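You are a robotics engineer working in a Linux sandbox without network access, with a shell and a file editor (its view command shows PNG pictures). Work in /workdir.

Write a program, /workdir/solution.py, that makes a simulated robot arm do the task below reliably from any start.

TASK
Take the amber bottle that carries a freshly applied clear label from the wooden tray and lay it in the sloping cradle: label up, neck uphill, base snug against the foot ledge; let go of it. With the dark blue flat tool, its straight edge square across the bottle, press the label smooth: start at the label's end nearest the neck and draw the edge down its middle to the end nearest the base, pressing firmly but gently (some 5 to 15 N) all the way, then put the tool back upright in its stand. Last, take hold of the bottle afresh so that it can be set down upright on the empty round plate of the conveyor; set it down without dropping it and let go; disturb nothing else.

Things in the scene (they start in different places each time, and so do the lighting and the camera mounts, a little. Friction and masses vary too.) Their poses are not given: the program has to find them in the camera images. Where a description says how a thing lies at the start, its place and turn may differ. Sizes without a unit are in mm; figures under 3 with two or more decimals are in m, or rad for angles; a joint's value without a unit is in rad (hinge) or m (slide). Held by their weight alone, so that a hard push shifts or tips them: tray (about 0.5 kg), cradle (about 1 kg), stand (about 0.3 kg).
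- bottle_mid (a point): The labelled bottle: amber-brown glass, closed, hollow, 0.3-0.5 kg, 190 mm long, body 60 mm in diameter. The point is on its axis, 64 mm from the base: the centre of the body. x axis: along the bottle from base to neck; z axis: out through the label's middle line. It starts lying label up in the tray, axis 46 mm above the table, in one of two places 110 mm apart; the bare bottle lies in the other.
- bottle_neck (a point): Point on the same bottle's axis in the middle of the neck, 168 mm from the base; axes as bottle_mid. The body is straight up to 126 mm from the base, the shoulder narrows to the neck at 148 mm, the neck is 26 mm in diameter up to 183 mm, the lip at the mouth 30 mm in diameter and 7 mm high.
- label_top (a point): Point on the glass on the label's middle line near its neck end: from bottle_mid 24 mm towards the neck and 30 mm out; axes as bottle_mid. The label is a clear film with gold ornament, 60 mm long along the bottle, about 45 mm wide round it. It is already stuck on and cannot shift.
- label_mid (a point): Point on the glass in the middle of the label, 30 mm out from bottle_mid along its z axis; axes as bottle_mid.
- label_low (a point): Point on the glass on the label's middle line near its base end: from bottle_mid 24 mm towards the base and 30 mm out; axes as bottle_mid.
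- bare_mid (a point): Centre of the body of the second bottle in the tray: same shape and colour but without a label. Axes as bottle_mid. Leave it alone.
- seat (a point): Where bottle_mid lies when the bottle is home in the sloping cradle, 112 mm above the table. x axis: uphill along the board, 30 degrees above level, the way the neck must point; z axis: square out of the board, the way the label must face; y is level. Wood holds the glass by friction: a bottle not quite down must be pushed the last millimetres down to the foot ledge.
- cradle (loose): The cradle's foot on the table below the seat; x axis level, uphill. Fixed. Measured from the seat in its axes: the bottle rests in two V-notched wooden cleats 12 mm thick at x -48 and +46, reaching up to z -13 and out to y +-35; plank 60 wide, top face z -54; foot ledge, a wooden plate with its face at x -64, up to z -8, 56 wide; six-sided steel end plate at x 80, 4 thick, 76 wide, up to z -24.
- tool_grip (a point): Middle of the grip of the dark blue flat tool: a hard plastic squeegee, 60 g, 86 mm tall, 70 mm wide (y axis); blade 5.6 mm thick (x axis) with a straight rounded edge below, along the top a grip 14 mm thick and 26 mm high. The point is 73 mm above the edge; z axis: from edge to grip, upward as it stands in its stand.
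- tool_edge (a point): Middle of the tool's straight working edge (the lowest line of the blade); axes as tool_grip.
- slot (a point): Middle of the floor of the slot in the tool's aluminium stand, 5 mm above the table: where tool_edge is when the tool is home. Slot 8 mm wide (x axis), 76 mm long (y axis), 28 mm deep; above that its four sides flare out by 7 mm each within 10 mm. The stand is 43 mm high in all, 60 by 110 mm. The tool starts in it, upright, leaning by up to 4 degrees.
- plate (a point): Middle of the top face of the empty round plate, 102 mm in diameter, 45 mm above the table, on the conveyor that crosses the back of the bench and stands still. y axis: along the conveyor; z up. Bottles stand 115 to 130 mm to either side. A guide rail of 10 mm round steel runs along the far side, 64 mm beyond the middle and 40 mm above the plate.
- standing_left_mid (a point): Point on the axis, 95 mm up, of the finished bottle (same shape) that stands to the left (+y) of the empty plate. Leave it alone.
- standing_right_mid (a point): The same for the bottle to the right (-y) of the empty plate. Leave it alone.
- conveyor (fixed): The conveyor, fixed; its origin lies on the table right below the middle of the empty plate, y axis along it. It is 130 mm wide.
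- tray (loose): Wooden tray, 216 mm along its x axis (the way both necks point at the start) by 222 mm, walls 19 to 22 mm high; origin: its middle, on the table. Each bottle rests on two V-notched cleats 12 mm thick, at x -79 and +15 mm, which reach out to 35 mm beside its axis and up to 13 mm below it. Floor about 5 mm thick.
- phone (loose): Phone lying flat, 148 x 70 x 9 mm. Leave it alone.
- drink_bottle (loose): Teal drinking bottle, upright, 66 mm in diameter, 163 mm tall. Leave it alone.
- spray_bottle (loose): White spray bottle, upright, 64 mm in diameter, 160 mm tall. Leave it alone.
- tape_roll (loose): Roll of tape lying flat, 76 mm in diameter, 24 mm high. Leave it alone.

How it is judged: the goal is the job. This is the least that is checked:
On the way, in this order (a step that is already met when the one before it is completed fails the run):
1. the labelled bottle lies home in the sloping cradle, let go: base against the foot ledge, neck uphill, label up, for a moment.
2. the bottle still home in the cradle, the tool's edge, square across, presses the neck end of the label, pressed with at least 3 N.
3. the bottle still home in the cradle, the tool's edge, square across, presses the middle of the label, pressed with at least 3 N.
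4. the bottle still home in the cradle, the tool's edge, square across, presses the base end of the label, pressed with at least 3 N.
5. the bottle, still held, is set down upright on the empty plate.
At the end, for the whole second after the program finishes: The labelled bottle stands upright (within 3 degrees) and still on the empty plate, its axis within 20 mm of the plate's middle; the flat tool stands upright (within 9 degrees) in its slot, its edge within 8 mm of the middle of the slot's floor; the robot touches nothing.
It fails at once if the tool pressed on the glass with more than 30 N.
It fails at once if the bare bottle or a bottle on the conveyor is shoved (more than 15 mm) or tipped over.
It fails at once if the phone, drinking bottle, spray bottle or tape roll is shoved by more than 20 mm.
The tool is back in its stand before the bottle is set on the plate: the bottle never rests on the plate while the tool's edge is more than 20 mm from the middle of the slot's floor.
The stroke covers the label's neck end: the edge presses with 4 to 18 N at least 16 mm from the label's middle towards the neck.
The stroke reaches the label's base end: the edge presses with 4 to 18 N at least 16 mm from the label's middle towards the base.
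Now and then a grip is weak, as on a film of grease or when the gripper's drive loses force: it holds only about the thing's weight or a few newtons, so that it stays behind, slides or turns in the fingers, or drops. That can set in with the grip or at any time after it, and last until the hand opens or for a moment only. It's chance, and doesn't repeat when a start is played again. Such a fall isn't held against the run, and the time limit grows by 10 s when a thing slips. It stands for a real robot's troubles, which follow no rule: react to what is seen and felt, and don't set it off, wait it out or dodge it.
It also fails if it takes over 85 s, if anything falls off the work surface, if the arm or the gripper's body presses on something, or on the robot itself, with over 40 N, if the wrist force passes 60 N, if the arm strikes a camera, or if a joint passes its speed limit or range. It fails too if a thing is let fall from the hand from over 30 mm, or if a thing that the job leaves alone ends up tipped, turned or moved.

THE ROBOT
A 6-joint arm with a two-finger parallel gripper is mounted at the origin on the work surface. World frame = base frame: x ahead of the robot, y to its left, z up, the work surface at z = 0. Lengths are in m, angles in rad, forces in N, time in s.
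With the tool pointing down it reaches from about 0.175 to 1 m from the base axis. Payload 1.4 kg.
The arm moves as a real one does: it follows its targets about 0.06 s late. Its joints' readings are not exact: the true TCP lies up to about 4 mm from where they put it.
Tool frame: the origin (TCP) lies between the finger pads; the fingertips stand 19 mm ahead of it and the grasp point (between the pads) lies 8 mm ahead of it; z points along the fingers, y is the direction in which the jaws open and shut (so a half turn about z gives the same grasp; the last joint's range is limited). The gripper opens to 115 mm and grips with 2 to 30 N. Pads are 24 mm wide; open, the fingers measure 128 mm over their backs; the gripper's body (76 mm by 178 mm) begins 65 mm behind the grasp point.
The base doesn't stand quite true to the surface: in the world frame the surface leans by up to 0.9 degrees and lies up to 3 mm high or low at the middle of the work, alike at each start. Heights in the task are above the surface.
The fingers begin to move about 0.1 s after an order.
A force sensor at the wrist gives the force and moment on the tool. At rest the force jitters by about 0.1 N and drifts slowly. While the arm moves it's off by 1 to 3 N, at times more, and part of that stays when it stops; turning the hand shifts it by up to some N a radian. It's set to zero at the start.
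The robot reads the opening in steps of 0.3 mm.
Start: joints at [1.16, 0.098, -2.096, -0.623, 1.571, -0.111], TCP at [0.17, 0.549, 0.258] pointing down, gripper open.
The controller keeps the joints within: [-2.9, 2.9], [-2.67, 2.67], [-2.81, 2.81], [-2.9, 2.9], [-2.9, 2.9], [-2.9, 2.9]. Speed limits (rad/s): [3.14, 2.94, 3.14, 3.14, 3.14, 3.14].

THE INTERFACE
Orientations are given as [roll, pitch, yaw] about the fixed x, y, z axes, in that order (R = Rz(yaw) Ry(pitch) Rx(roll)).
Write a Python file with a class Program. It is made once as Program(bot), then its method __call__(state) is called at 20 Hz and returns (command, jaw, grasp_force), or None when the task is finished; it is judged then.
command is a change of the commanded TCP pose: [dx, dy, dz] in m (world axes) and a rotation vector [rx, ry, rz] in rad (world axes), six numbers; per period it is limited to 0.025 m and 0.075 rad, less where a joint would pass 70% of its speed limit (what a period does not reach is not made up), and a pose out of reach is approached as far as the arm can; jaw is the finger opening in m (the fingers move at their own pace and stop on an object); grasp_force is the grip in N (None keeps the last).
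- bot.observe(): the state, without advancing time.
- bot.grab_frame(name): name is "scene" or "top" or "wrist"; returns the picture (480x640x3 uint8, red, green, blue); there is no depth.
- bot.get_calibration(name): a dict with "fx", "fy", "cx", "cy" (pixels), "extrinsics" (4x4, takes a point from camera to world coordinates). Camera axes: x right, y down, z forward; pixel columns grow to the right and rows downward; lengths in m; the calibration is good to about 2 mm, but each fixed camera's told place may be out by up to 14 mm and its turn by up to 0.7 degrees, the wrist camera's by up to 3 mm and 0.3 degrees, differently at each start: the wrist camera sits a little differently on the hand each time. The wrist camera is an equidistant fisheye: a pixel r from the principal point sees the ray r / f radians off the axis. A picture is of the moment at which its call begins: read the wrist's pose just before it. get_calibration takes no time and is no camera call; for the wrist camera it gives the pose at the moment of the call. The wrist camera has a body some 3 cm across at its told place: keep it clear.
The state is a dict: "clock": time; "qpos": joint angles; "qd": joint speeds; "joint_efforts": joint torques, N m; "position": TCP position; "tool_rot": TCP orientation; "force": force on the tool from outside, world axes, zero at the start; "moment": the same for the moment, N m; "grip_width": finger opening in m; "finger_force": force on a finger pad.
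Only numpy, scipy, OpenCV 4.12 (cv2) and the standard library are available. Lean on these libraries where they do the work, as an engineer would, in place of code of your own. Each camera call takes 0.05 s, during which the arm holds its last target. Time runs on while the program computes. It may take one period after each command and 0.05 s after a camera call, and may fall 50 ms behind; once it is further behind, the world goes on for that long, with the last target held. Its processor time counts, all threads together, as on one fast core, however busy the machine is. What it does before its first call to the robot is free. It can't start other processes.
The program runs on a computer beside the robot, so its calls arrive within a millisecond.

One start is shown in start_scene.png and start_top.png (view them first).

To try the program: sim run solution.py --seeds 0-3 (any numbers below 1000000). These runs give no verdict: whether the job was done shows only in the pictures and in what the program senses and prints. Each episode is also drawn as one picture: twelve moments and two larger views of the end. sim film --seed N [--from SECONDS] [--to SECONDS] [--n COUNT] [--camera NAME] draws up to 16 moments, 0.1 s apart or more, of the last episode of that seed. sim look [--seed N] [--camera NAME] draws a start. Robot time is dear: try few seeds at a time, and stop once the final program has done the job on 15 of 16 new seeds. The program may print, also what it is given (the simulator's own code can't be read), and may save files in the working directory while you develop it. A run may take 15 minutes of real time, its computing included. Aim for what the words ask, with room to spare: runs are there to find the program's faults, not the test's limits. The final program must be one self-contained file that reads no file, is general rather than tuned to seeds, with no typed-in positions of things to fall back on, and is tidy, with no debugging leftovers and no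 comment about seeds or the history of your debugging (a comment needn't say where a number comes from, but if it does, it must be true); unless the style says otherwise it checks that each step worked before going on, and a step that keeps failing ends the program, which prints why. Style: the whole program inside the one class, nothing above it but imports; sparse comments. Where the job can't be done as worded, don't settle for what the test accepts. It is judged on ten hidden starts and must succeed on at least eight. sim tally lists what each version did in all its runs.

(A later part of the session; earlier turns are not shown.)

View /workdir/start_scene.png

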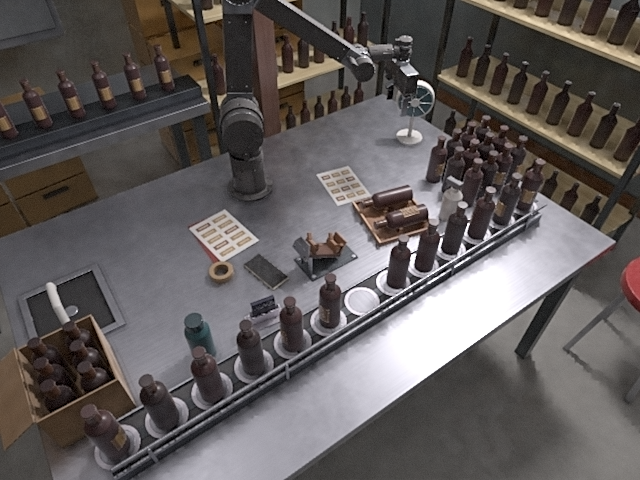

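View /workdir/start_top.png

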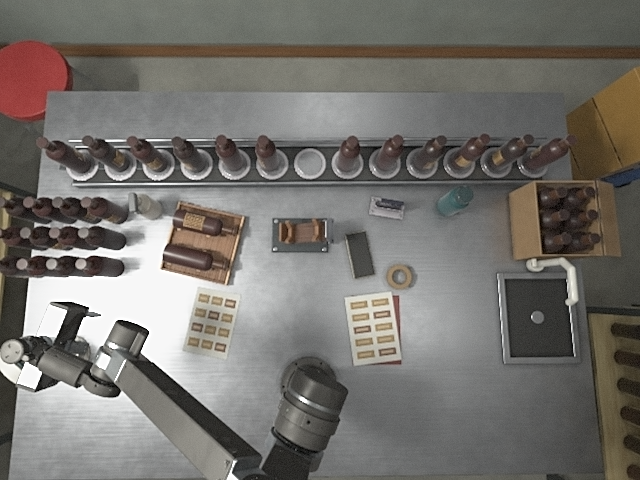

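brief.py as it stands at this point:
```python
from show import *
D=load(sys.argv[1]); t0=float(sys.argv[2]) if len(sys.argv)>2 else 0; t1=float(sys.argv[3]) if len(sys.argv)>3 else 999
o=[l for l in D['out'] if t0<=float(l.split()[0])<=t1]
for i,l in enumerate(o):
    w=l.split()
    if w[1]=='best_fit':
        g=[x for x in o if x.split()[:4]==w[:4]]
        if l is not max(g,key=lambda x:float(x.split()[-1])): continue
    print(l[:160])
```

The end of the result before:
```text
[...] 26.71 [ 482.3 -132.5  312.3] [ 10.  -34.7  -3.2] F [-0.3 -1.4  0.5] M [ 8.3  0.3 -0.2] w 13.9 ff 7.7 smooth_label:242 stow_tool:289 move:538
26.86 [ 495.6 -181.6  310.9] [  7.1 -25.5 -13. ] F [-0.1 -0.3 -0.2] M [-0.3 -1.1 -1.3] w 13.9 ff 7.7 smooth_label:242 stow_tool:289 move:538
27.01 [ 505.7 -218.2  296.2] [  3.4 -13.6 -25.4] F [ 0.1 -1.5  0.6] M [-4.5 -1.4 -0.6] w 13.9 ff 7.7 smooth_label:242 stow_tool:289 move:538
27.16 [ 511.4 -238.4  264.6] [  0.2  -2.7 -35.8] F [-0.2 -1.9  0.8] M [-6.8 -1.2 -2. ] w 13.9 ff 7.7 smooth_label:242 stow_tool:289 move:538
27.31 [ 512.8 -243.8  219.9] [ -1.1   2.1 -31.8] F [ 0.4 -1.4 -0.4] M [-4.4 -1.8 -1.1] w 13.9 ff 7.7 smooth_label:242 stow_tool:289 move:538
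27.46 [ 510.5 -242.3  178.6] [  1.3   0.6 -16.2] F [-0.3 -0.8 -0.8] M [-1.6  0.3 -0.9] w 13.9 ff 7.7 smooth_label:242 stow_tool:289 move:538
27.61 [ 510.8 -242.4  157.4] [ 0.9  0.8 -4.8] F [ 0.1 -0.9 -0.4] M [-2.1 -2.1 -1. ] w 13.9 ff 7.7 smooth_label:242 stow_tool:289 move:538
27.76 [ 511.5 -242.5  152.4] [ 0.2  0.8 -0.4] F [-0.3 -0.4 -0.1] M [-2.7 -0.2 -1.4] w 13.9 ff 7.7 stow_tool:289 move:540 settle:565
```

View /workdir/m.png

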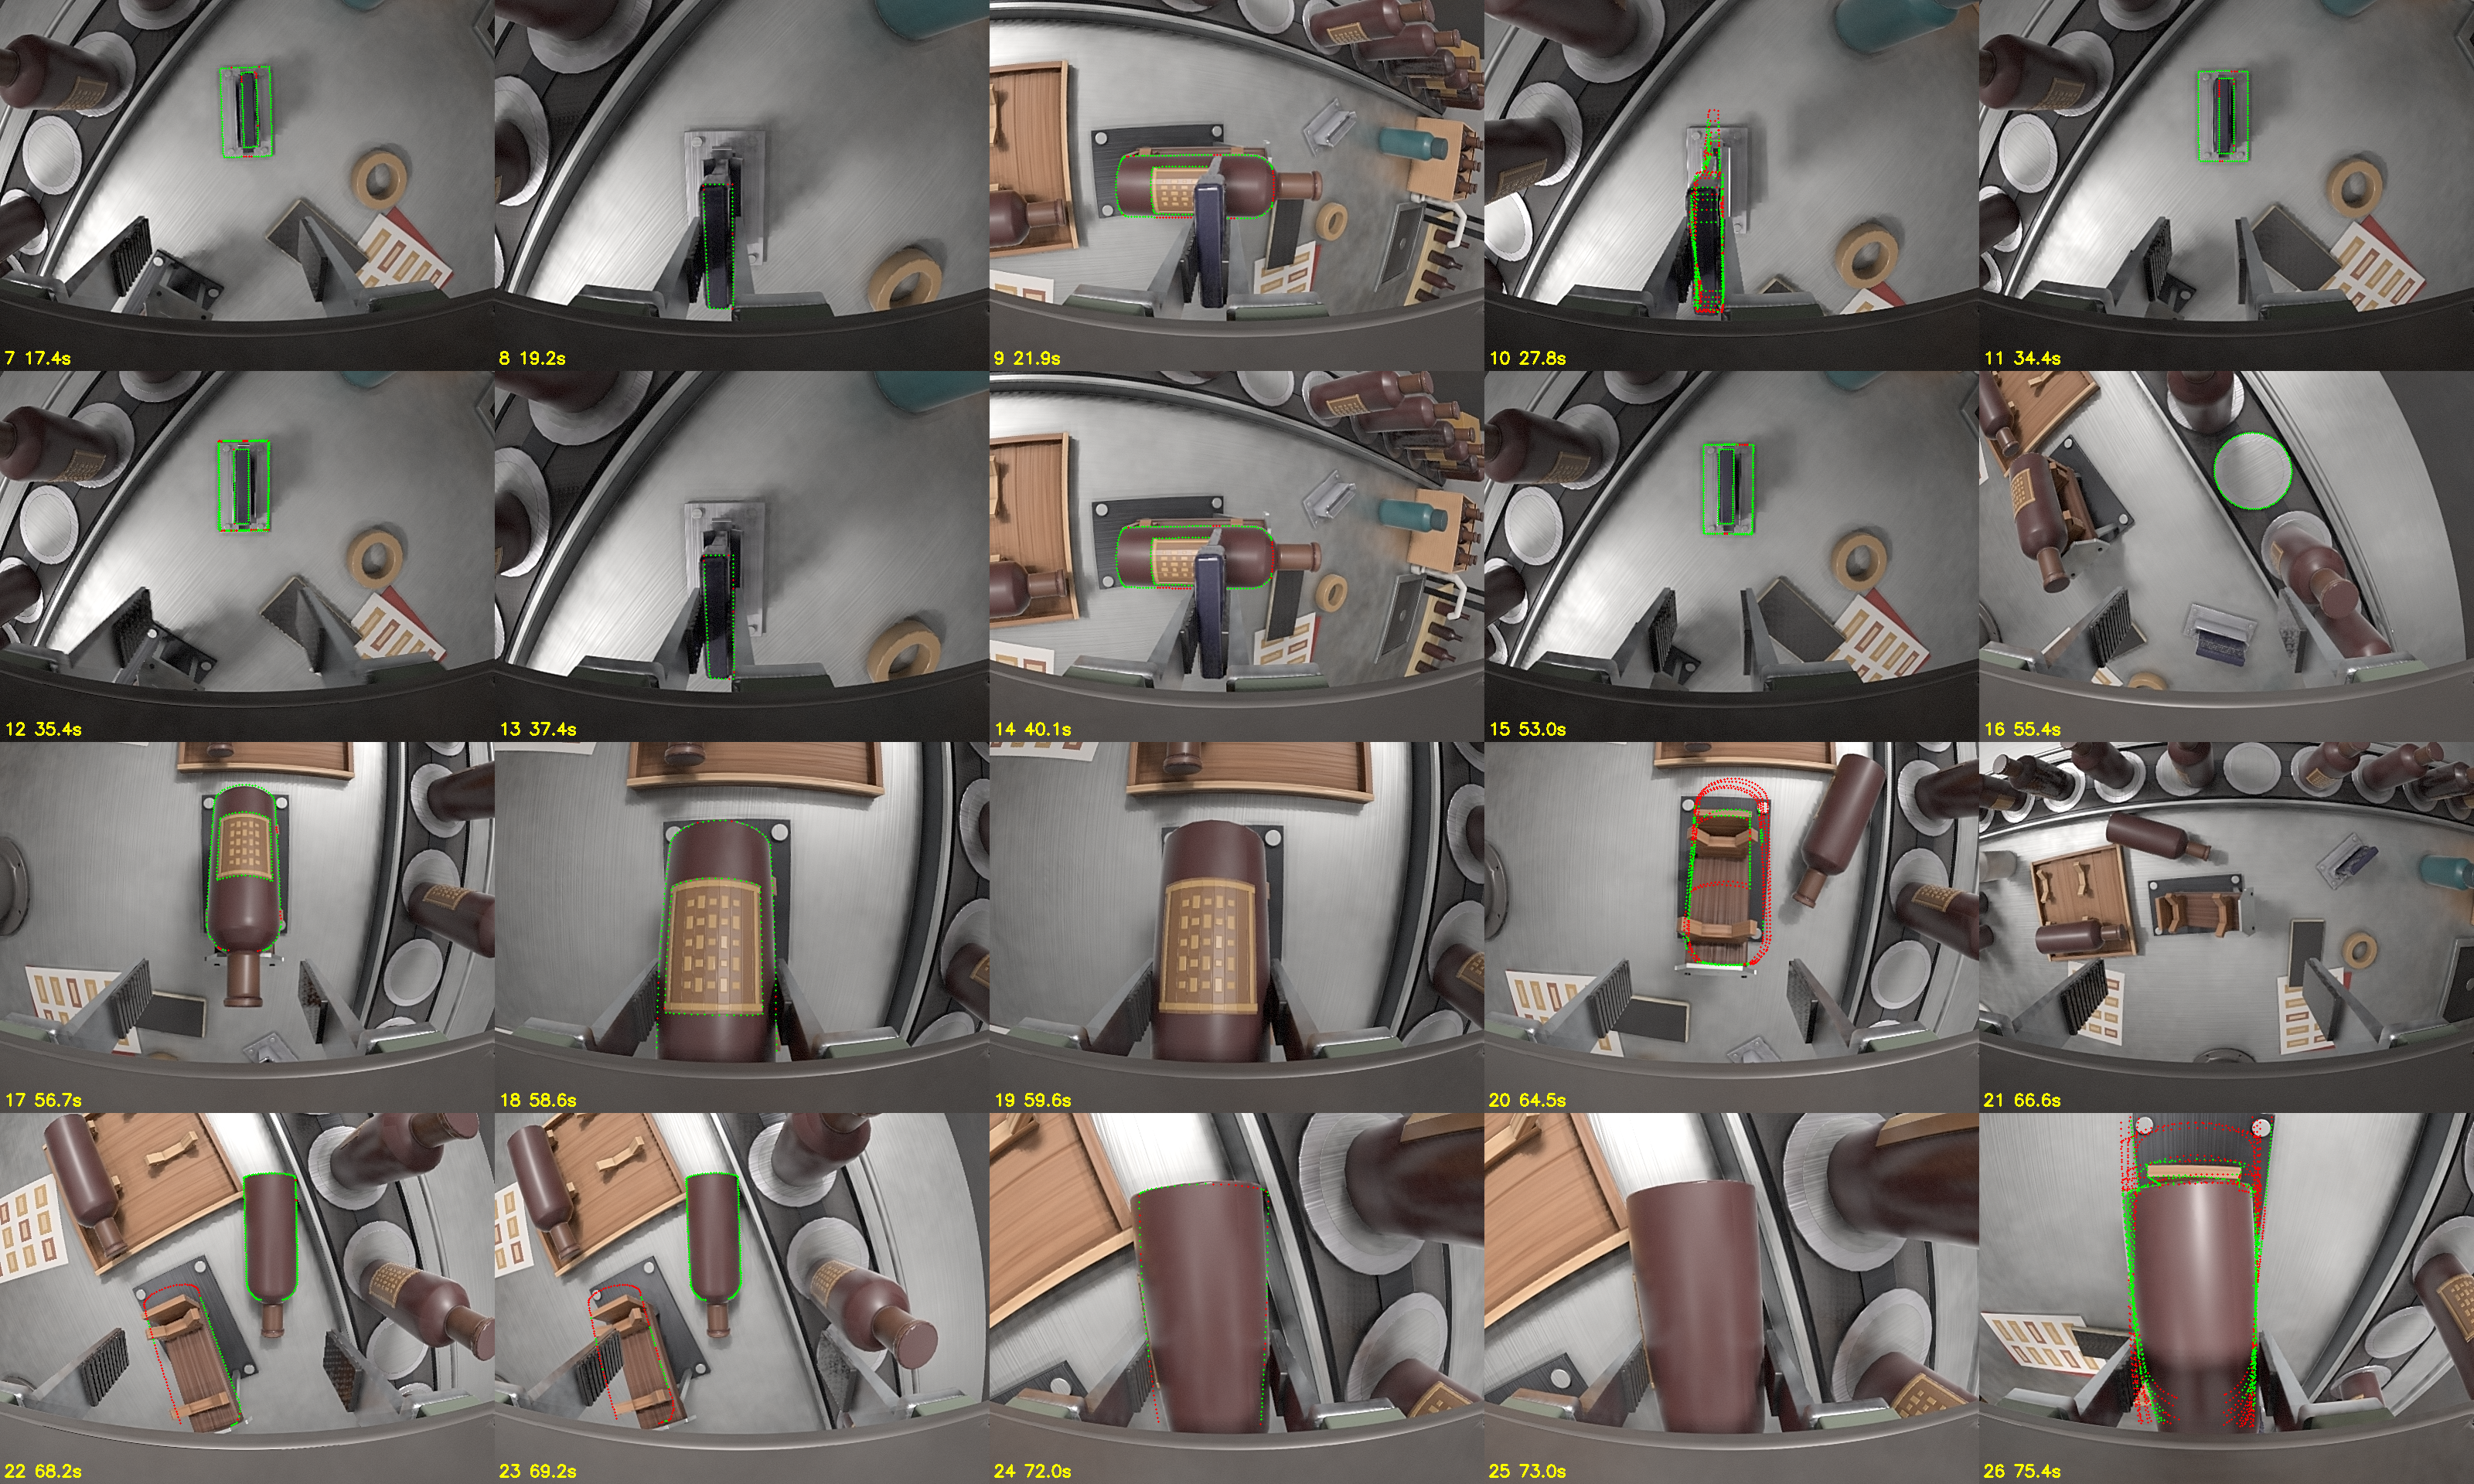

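```bash
cd /workdir && python3 brief.py 2780 6; python3 show.py 2780 "list(range(4,24))" 5 1
```

View /workdir/m.png

```text
6.4 best_fit BOTTLE 3 [509.8, 244.4, 47.3, 1.4, 0.0, -103.1] d [1.8, -0.0, -0.9, 1.4, 0.0, 0.0] q 0.73
11.2 best_fit GLASS 5 [522.9, 241.9, 60.8, 0.1, 0.0, -103.1] d [-0.6, 13.3, 1.3, -0.1, 0.0, -0.1] q 0.2
11.2 fit_bottle BOTTLE 5 [522.9, 240.1, 61.7, 25.7, 0.4, -103.3] d [1.7, 0.7, 0.7, 1.5, 0.2, -0.3] q 0.21
11.2 fit_bottle BOTTLE 5 [431.1, -80.1, 112.0, 178.4, -30.0, -101.6] d [-0.0, 0.0, -0.0, -0.0, 0.0, -0.0] q 0.0
13.0 search 6 0.68 [445.0, 160.0, 50.0, 0.0, 0.0, 130.0]
16.5 search 8 0.51 [453.5, 159.3, 30.0, 0.0, 0.0, 135.0]
16.5 search 8 0.58 [449.2, 159.6, 50.0, 0.0, 0.0, 135.0]
16.5 search 8 0.7 [438.5, 158.4, 90.0, 0.0, 0.0, 125.0]
16.5 best_fit GLASS 7 [432.2, 161.2, 91.5, 7.3, -0.3, 126.2] d [5.9, 3.8, 1.1, 0.1, -0.2, 1.3] q 0.19
16.5 fit_bottle BOTTLE 7 [420.2, -80.3, 111.6, -177.6, -29.2, -101.5] d [-0.2, 0.8, 0.1, -0.0, -0.4, 0.6] q 0.18
16.5 search 6 0.66 [475.0, 60.0, 50.0, 0.0, 0.0, 70.0]
19.7 search 10 0.69 [472.2, 61.0, 30.0, 0.0, 0.0, 65.0]
19.7 search 10 0.72 [473.2, 63.8, 50.0, 0.0, 0.0, 75.0]
19.7 search 10 0.68 [462.7, 61.3, 90.0, 0.0, 0.0, 60.0]
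19.7 best_fit GLASS 9 [472.5, 64.8, 48.1, -1.0, -0.5, 69.5] d [0.7, 0.8, -2.0, -6.6, -1.0, -5.4] q 0.62
19.7 fit_bottle BOTTLE 9 [474.4, 71.5, 42.8, -4.9, -2.6, 68.4] d [6.9, 1.0, -5.3, 0.1, -2.0, -1.3] q 0.62
19.7 choose [480.3, 86.3, 43.5, 180.0, 2.6, -111.6]
24.9 best_fit BOTTLE 11 [475.7, 73.8, 45.1, 1.0, -2.7, 68.4] d [2.7, -0.3, 2.2, 1.0, -0.1, 0.1] q 0.53
25.9 best_fit BOTTLE 12 [476.2, 78.1, 51.6, -2.6, -13.4, 68.4] d [4.3, 0.3, -5.7, -2.6, -10.7, -0.0] q 0.67
25.9 fit_held BOTTLE 12 [477.1, 79.4, 50.6, -4.8, -16.2, 68.5] d [1.3, -0.3, -1.4, -2.1, -2.8, -0.0] q 0.7
31.7 fit_bottle BOTTLE 13 [475.8, 76.0, 46.3, -6.3, -14.2, 67.8] d [1.8, -0.5, -4.3, -2.6, 1.7, -0.4] q 0.45
31.7 best_fit GLASS 13 [427.7, -87.7, 116.1, -2.4, -29.3, -101.9] d [9.1, -1.7, -0.6, 0.1, 0.7, -0.2] q 0.59
31.7 fit_bottle BOTTLE 13 [427.6, -88.4, 116.4, 177.7, -29.0, -101.7] d [0.8, -0.0, 0.1, 0.1, -0.3, -0.1] q 0.56
33.4 search 14 0.69 [445.0, 160.0, 50.0, 0.0, 0.0, 130.0]
36.9 search 16 0.51 [455.4, 157.0, 30.0, 0.0, 0.0, 135.0]
36.9 search 16 0.57 [453.5, 159.3, 50.0, 0.0, 0.0, 135.0]
36.9 search 16 0.7 [438.5, 158.4, 90.0, 0.0, 0.0, 125.0]
36.9 best_fit GLASS 15 [432.5, 161.6, 91.3, 7.4, -0.3, 125.9] d [6.0, 3.2, 0.9, 0.1, -0.2, 1.0] q 0.21
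36.9 fit_bottle BOTTLE 15 [420.6, -80.0, 111.6, -177.7, -29.3, -101.4] d [-0.2, 0.6, 0.0, -0.0, -0.4, 0.4] q 0.19
36.9 search 14 0.66 [470.0, 60.0, 50.0, 0.0, 0.0, 70.0]
40.1 search 18 0.69 [470.0, 60.0, 30.0, 0.0, 0.0, 60.0]
40.1 search 18 0.73 [467.2, 61.0, 50.0, 0.0, 0.0, 60.0]
40.1 search 18 0.68 [461.5, 63.1, 90.0, 0.0, 0.0, 55.0]
40.1 best_fit GLASS 17 [471.5, 62.6, 32.9, 7.3, -1.2, 65.8] d [3.0, 0.3, 2.8, 2.4, -0.7, 5.9] q 0.59
40.1 fit_bottle BOTTLE 17 [474.5, 71.4, 40.7, -7.4, -3.0, 67.3] d [9.4, -0.3, 7.6, 1.3, -2.0, 1.2] q 0.64
40.1 choose [480.6, 86.2, 41.5, 180.0, 3.0, -112.7]
45.3 best_fit BOTTLE 19 [475.8, 75.0, 39.6, -1.5, -3.1, 67.4] d [3.7, 0.2, -1.3, -1.6, -0.1, 0.0] q 0.42
46.3 best_fit BOTTLE 20 [477.1, 77.6, 52.1, -1.0, -11.7, 67.5] d [3.4, -0.2, 0.2, -1.0, -8.6, 0.1] q 0.69
46.3 fit_held BOTTLE 20 [477.6, 78.0, 51.9, -1.6, -13.0, 67.6] d [0.5, -0.2, -0.3, -0.6, -1.3, 0.1] q 0.65
52.1 fit_bottle BOTTLE 21 [475.9, 74.5, 45.4, -6.1, -12.5, 67.5] d [1.1, 0.1, -6.2, -0.5, 0.4, -0.1] q 0.46
52.1 best_fit GLASS 21 [427.5, -89.7, 117.0, -2.5, -29.1, -101.8] d [11.3, -1.5, -0.8, 0.1, 0.9, -0.1] q 0.34
52.1 fit_bottle BOTTLE 21 [427.2, -91.2, 117.8, 177.4, -28.6, -101.5] d [1.8, -0.0, 0.1, 0.0, -0.4, -0.3] q 0.51
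53.7 search 22 0.68 [470.0, 60.0, 50.0, 0.0, 0.0, 60.0]
56.3 search 24 0.7 [470.0, 60.0, 30.0, 0.0, 0.0, 65.0]
56.3 search 24 0.73 [467.4, 61.5, 50.0, 0.0, 0.0, 60.0]
56.3 search 24 0.67 [462.2, 64.5, 90.0, 0.0, 0.0, 60.0]
56.3 best_fit GLASS 23 [470.3, 60.9, 45.7, 9.4, -17.3, 67.1] d [-0.4, -3.3, -4.0, 5.4, 0.5, 6.8] q 0.73
56.3 fit_bottle BOTTLE 23 [470.9, 61.5, 40.2, -7.1, -19.2, 68.5] d [-0.9, 0.3, -5.5, -0.0, -2.1, 1.1] q 0.56
56.3 choose [476.4, 75.6, 45.5, 180.0, 19.2, -111.5]
61.3 best_fit BOTTLE 25 [470.8, 62.5, 38.0, -1.4, -19.1, 68.5] d [0.1, 0.5, -2.4, -1.3, 0.1, 0.0] q 0.2
```

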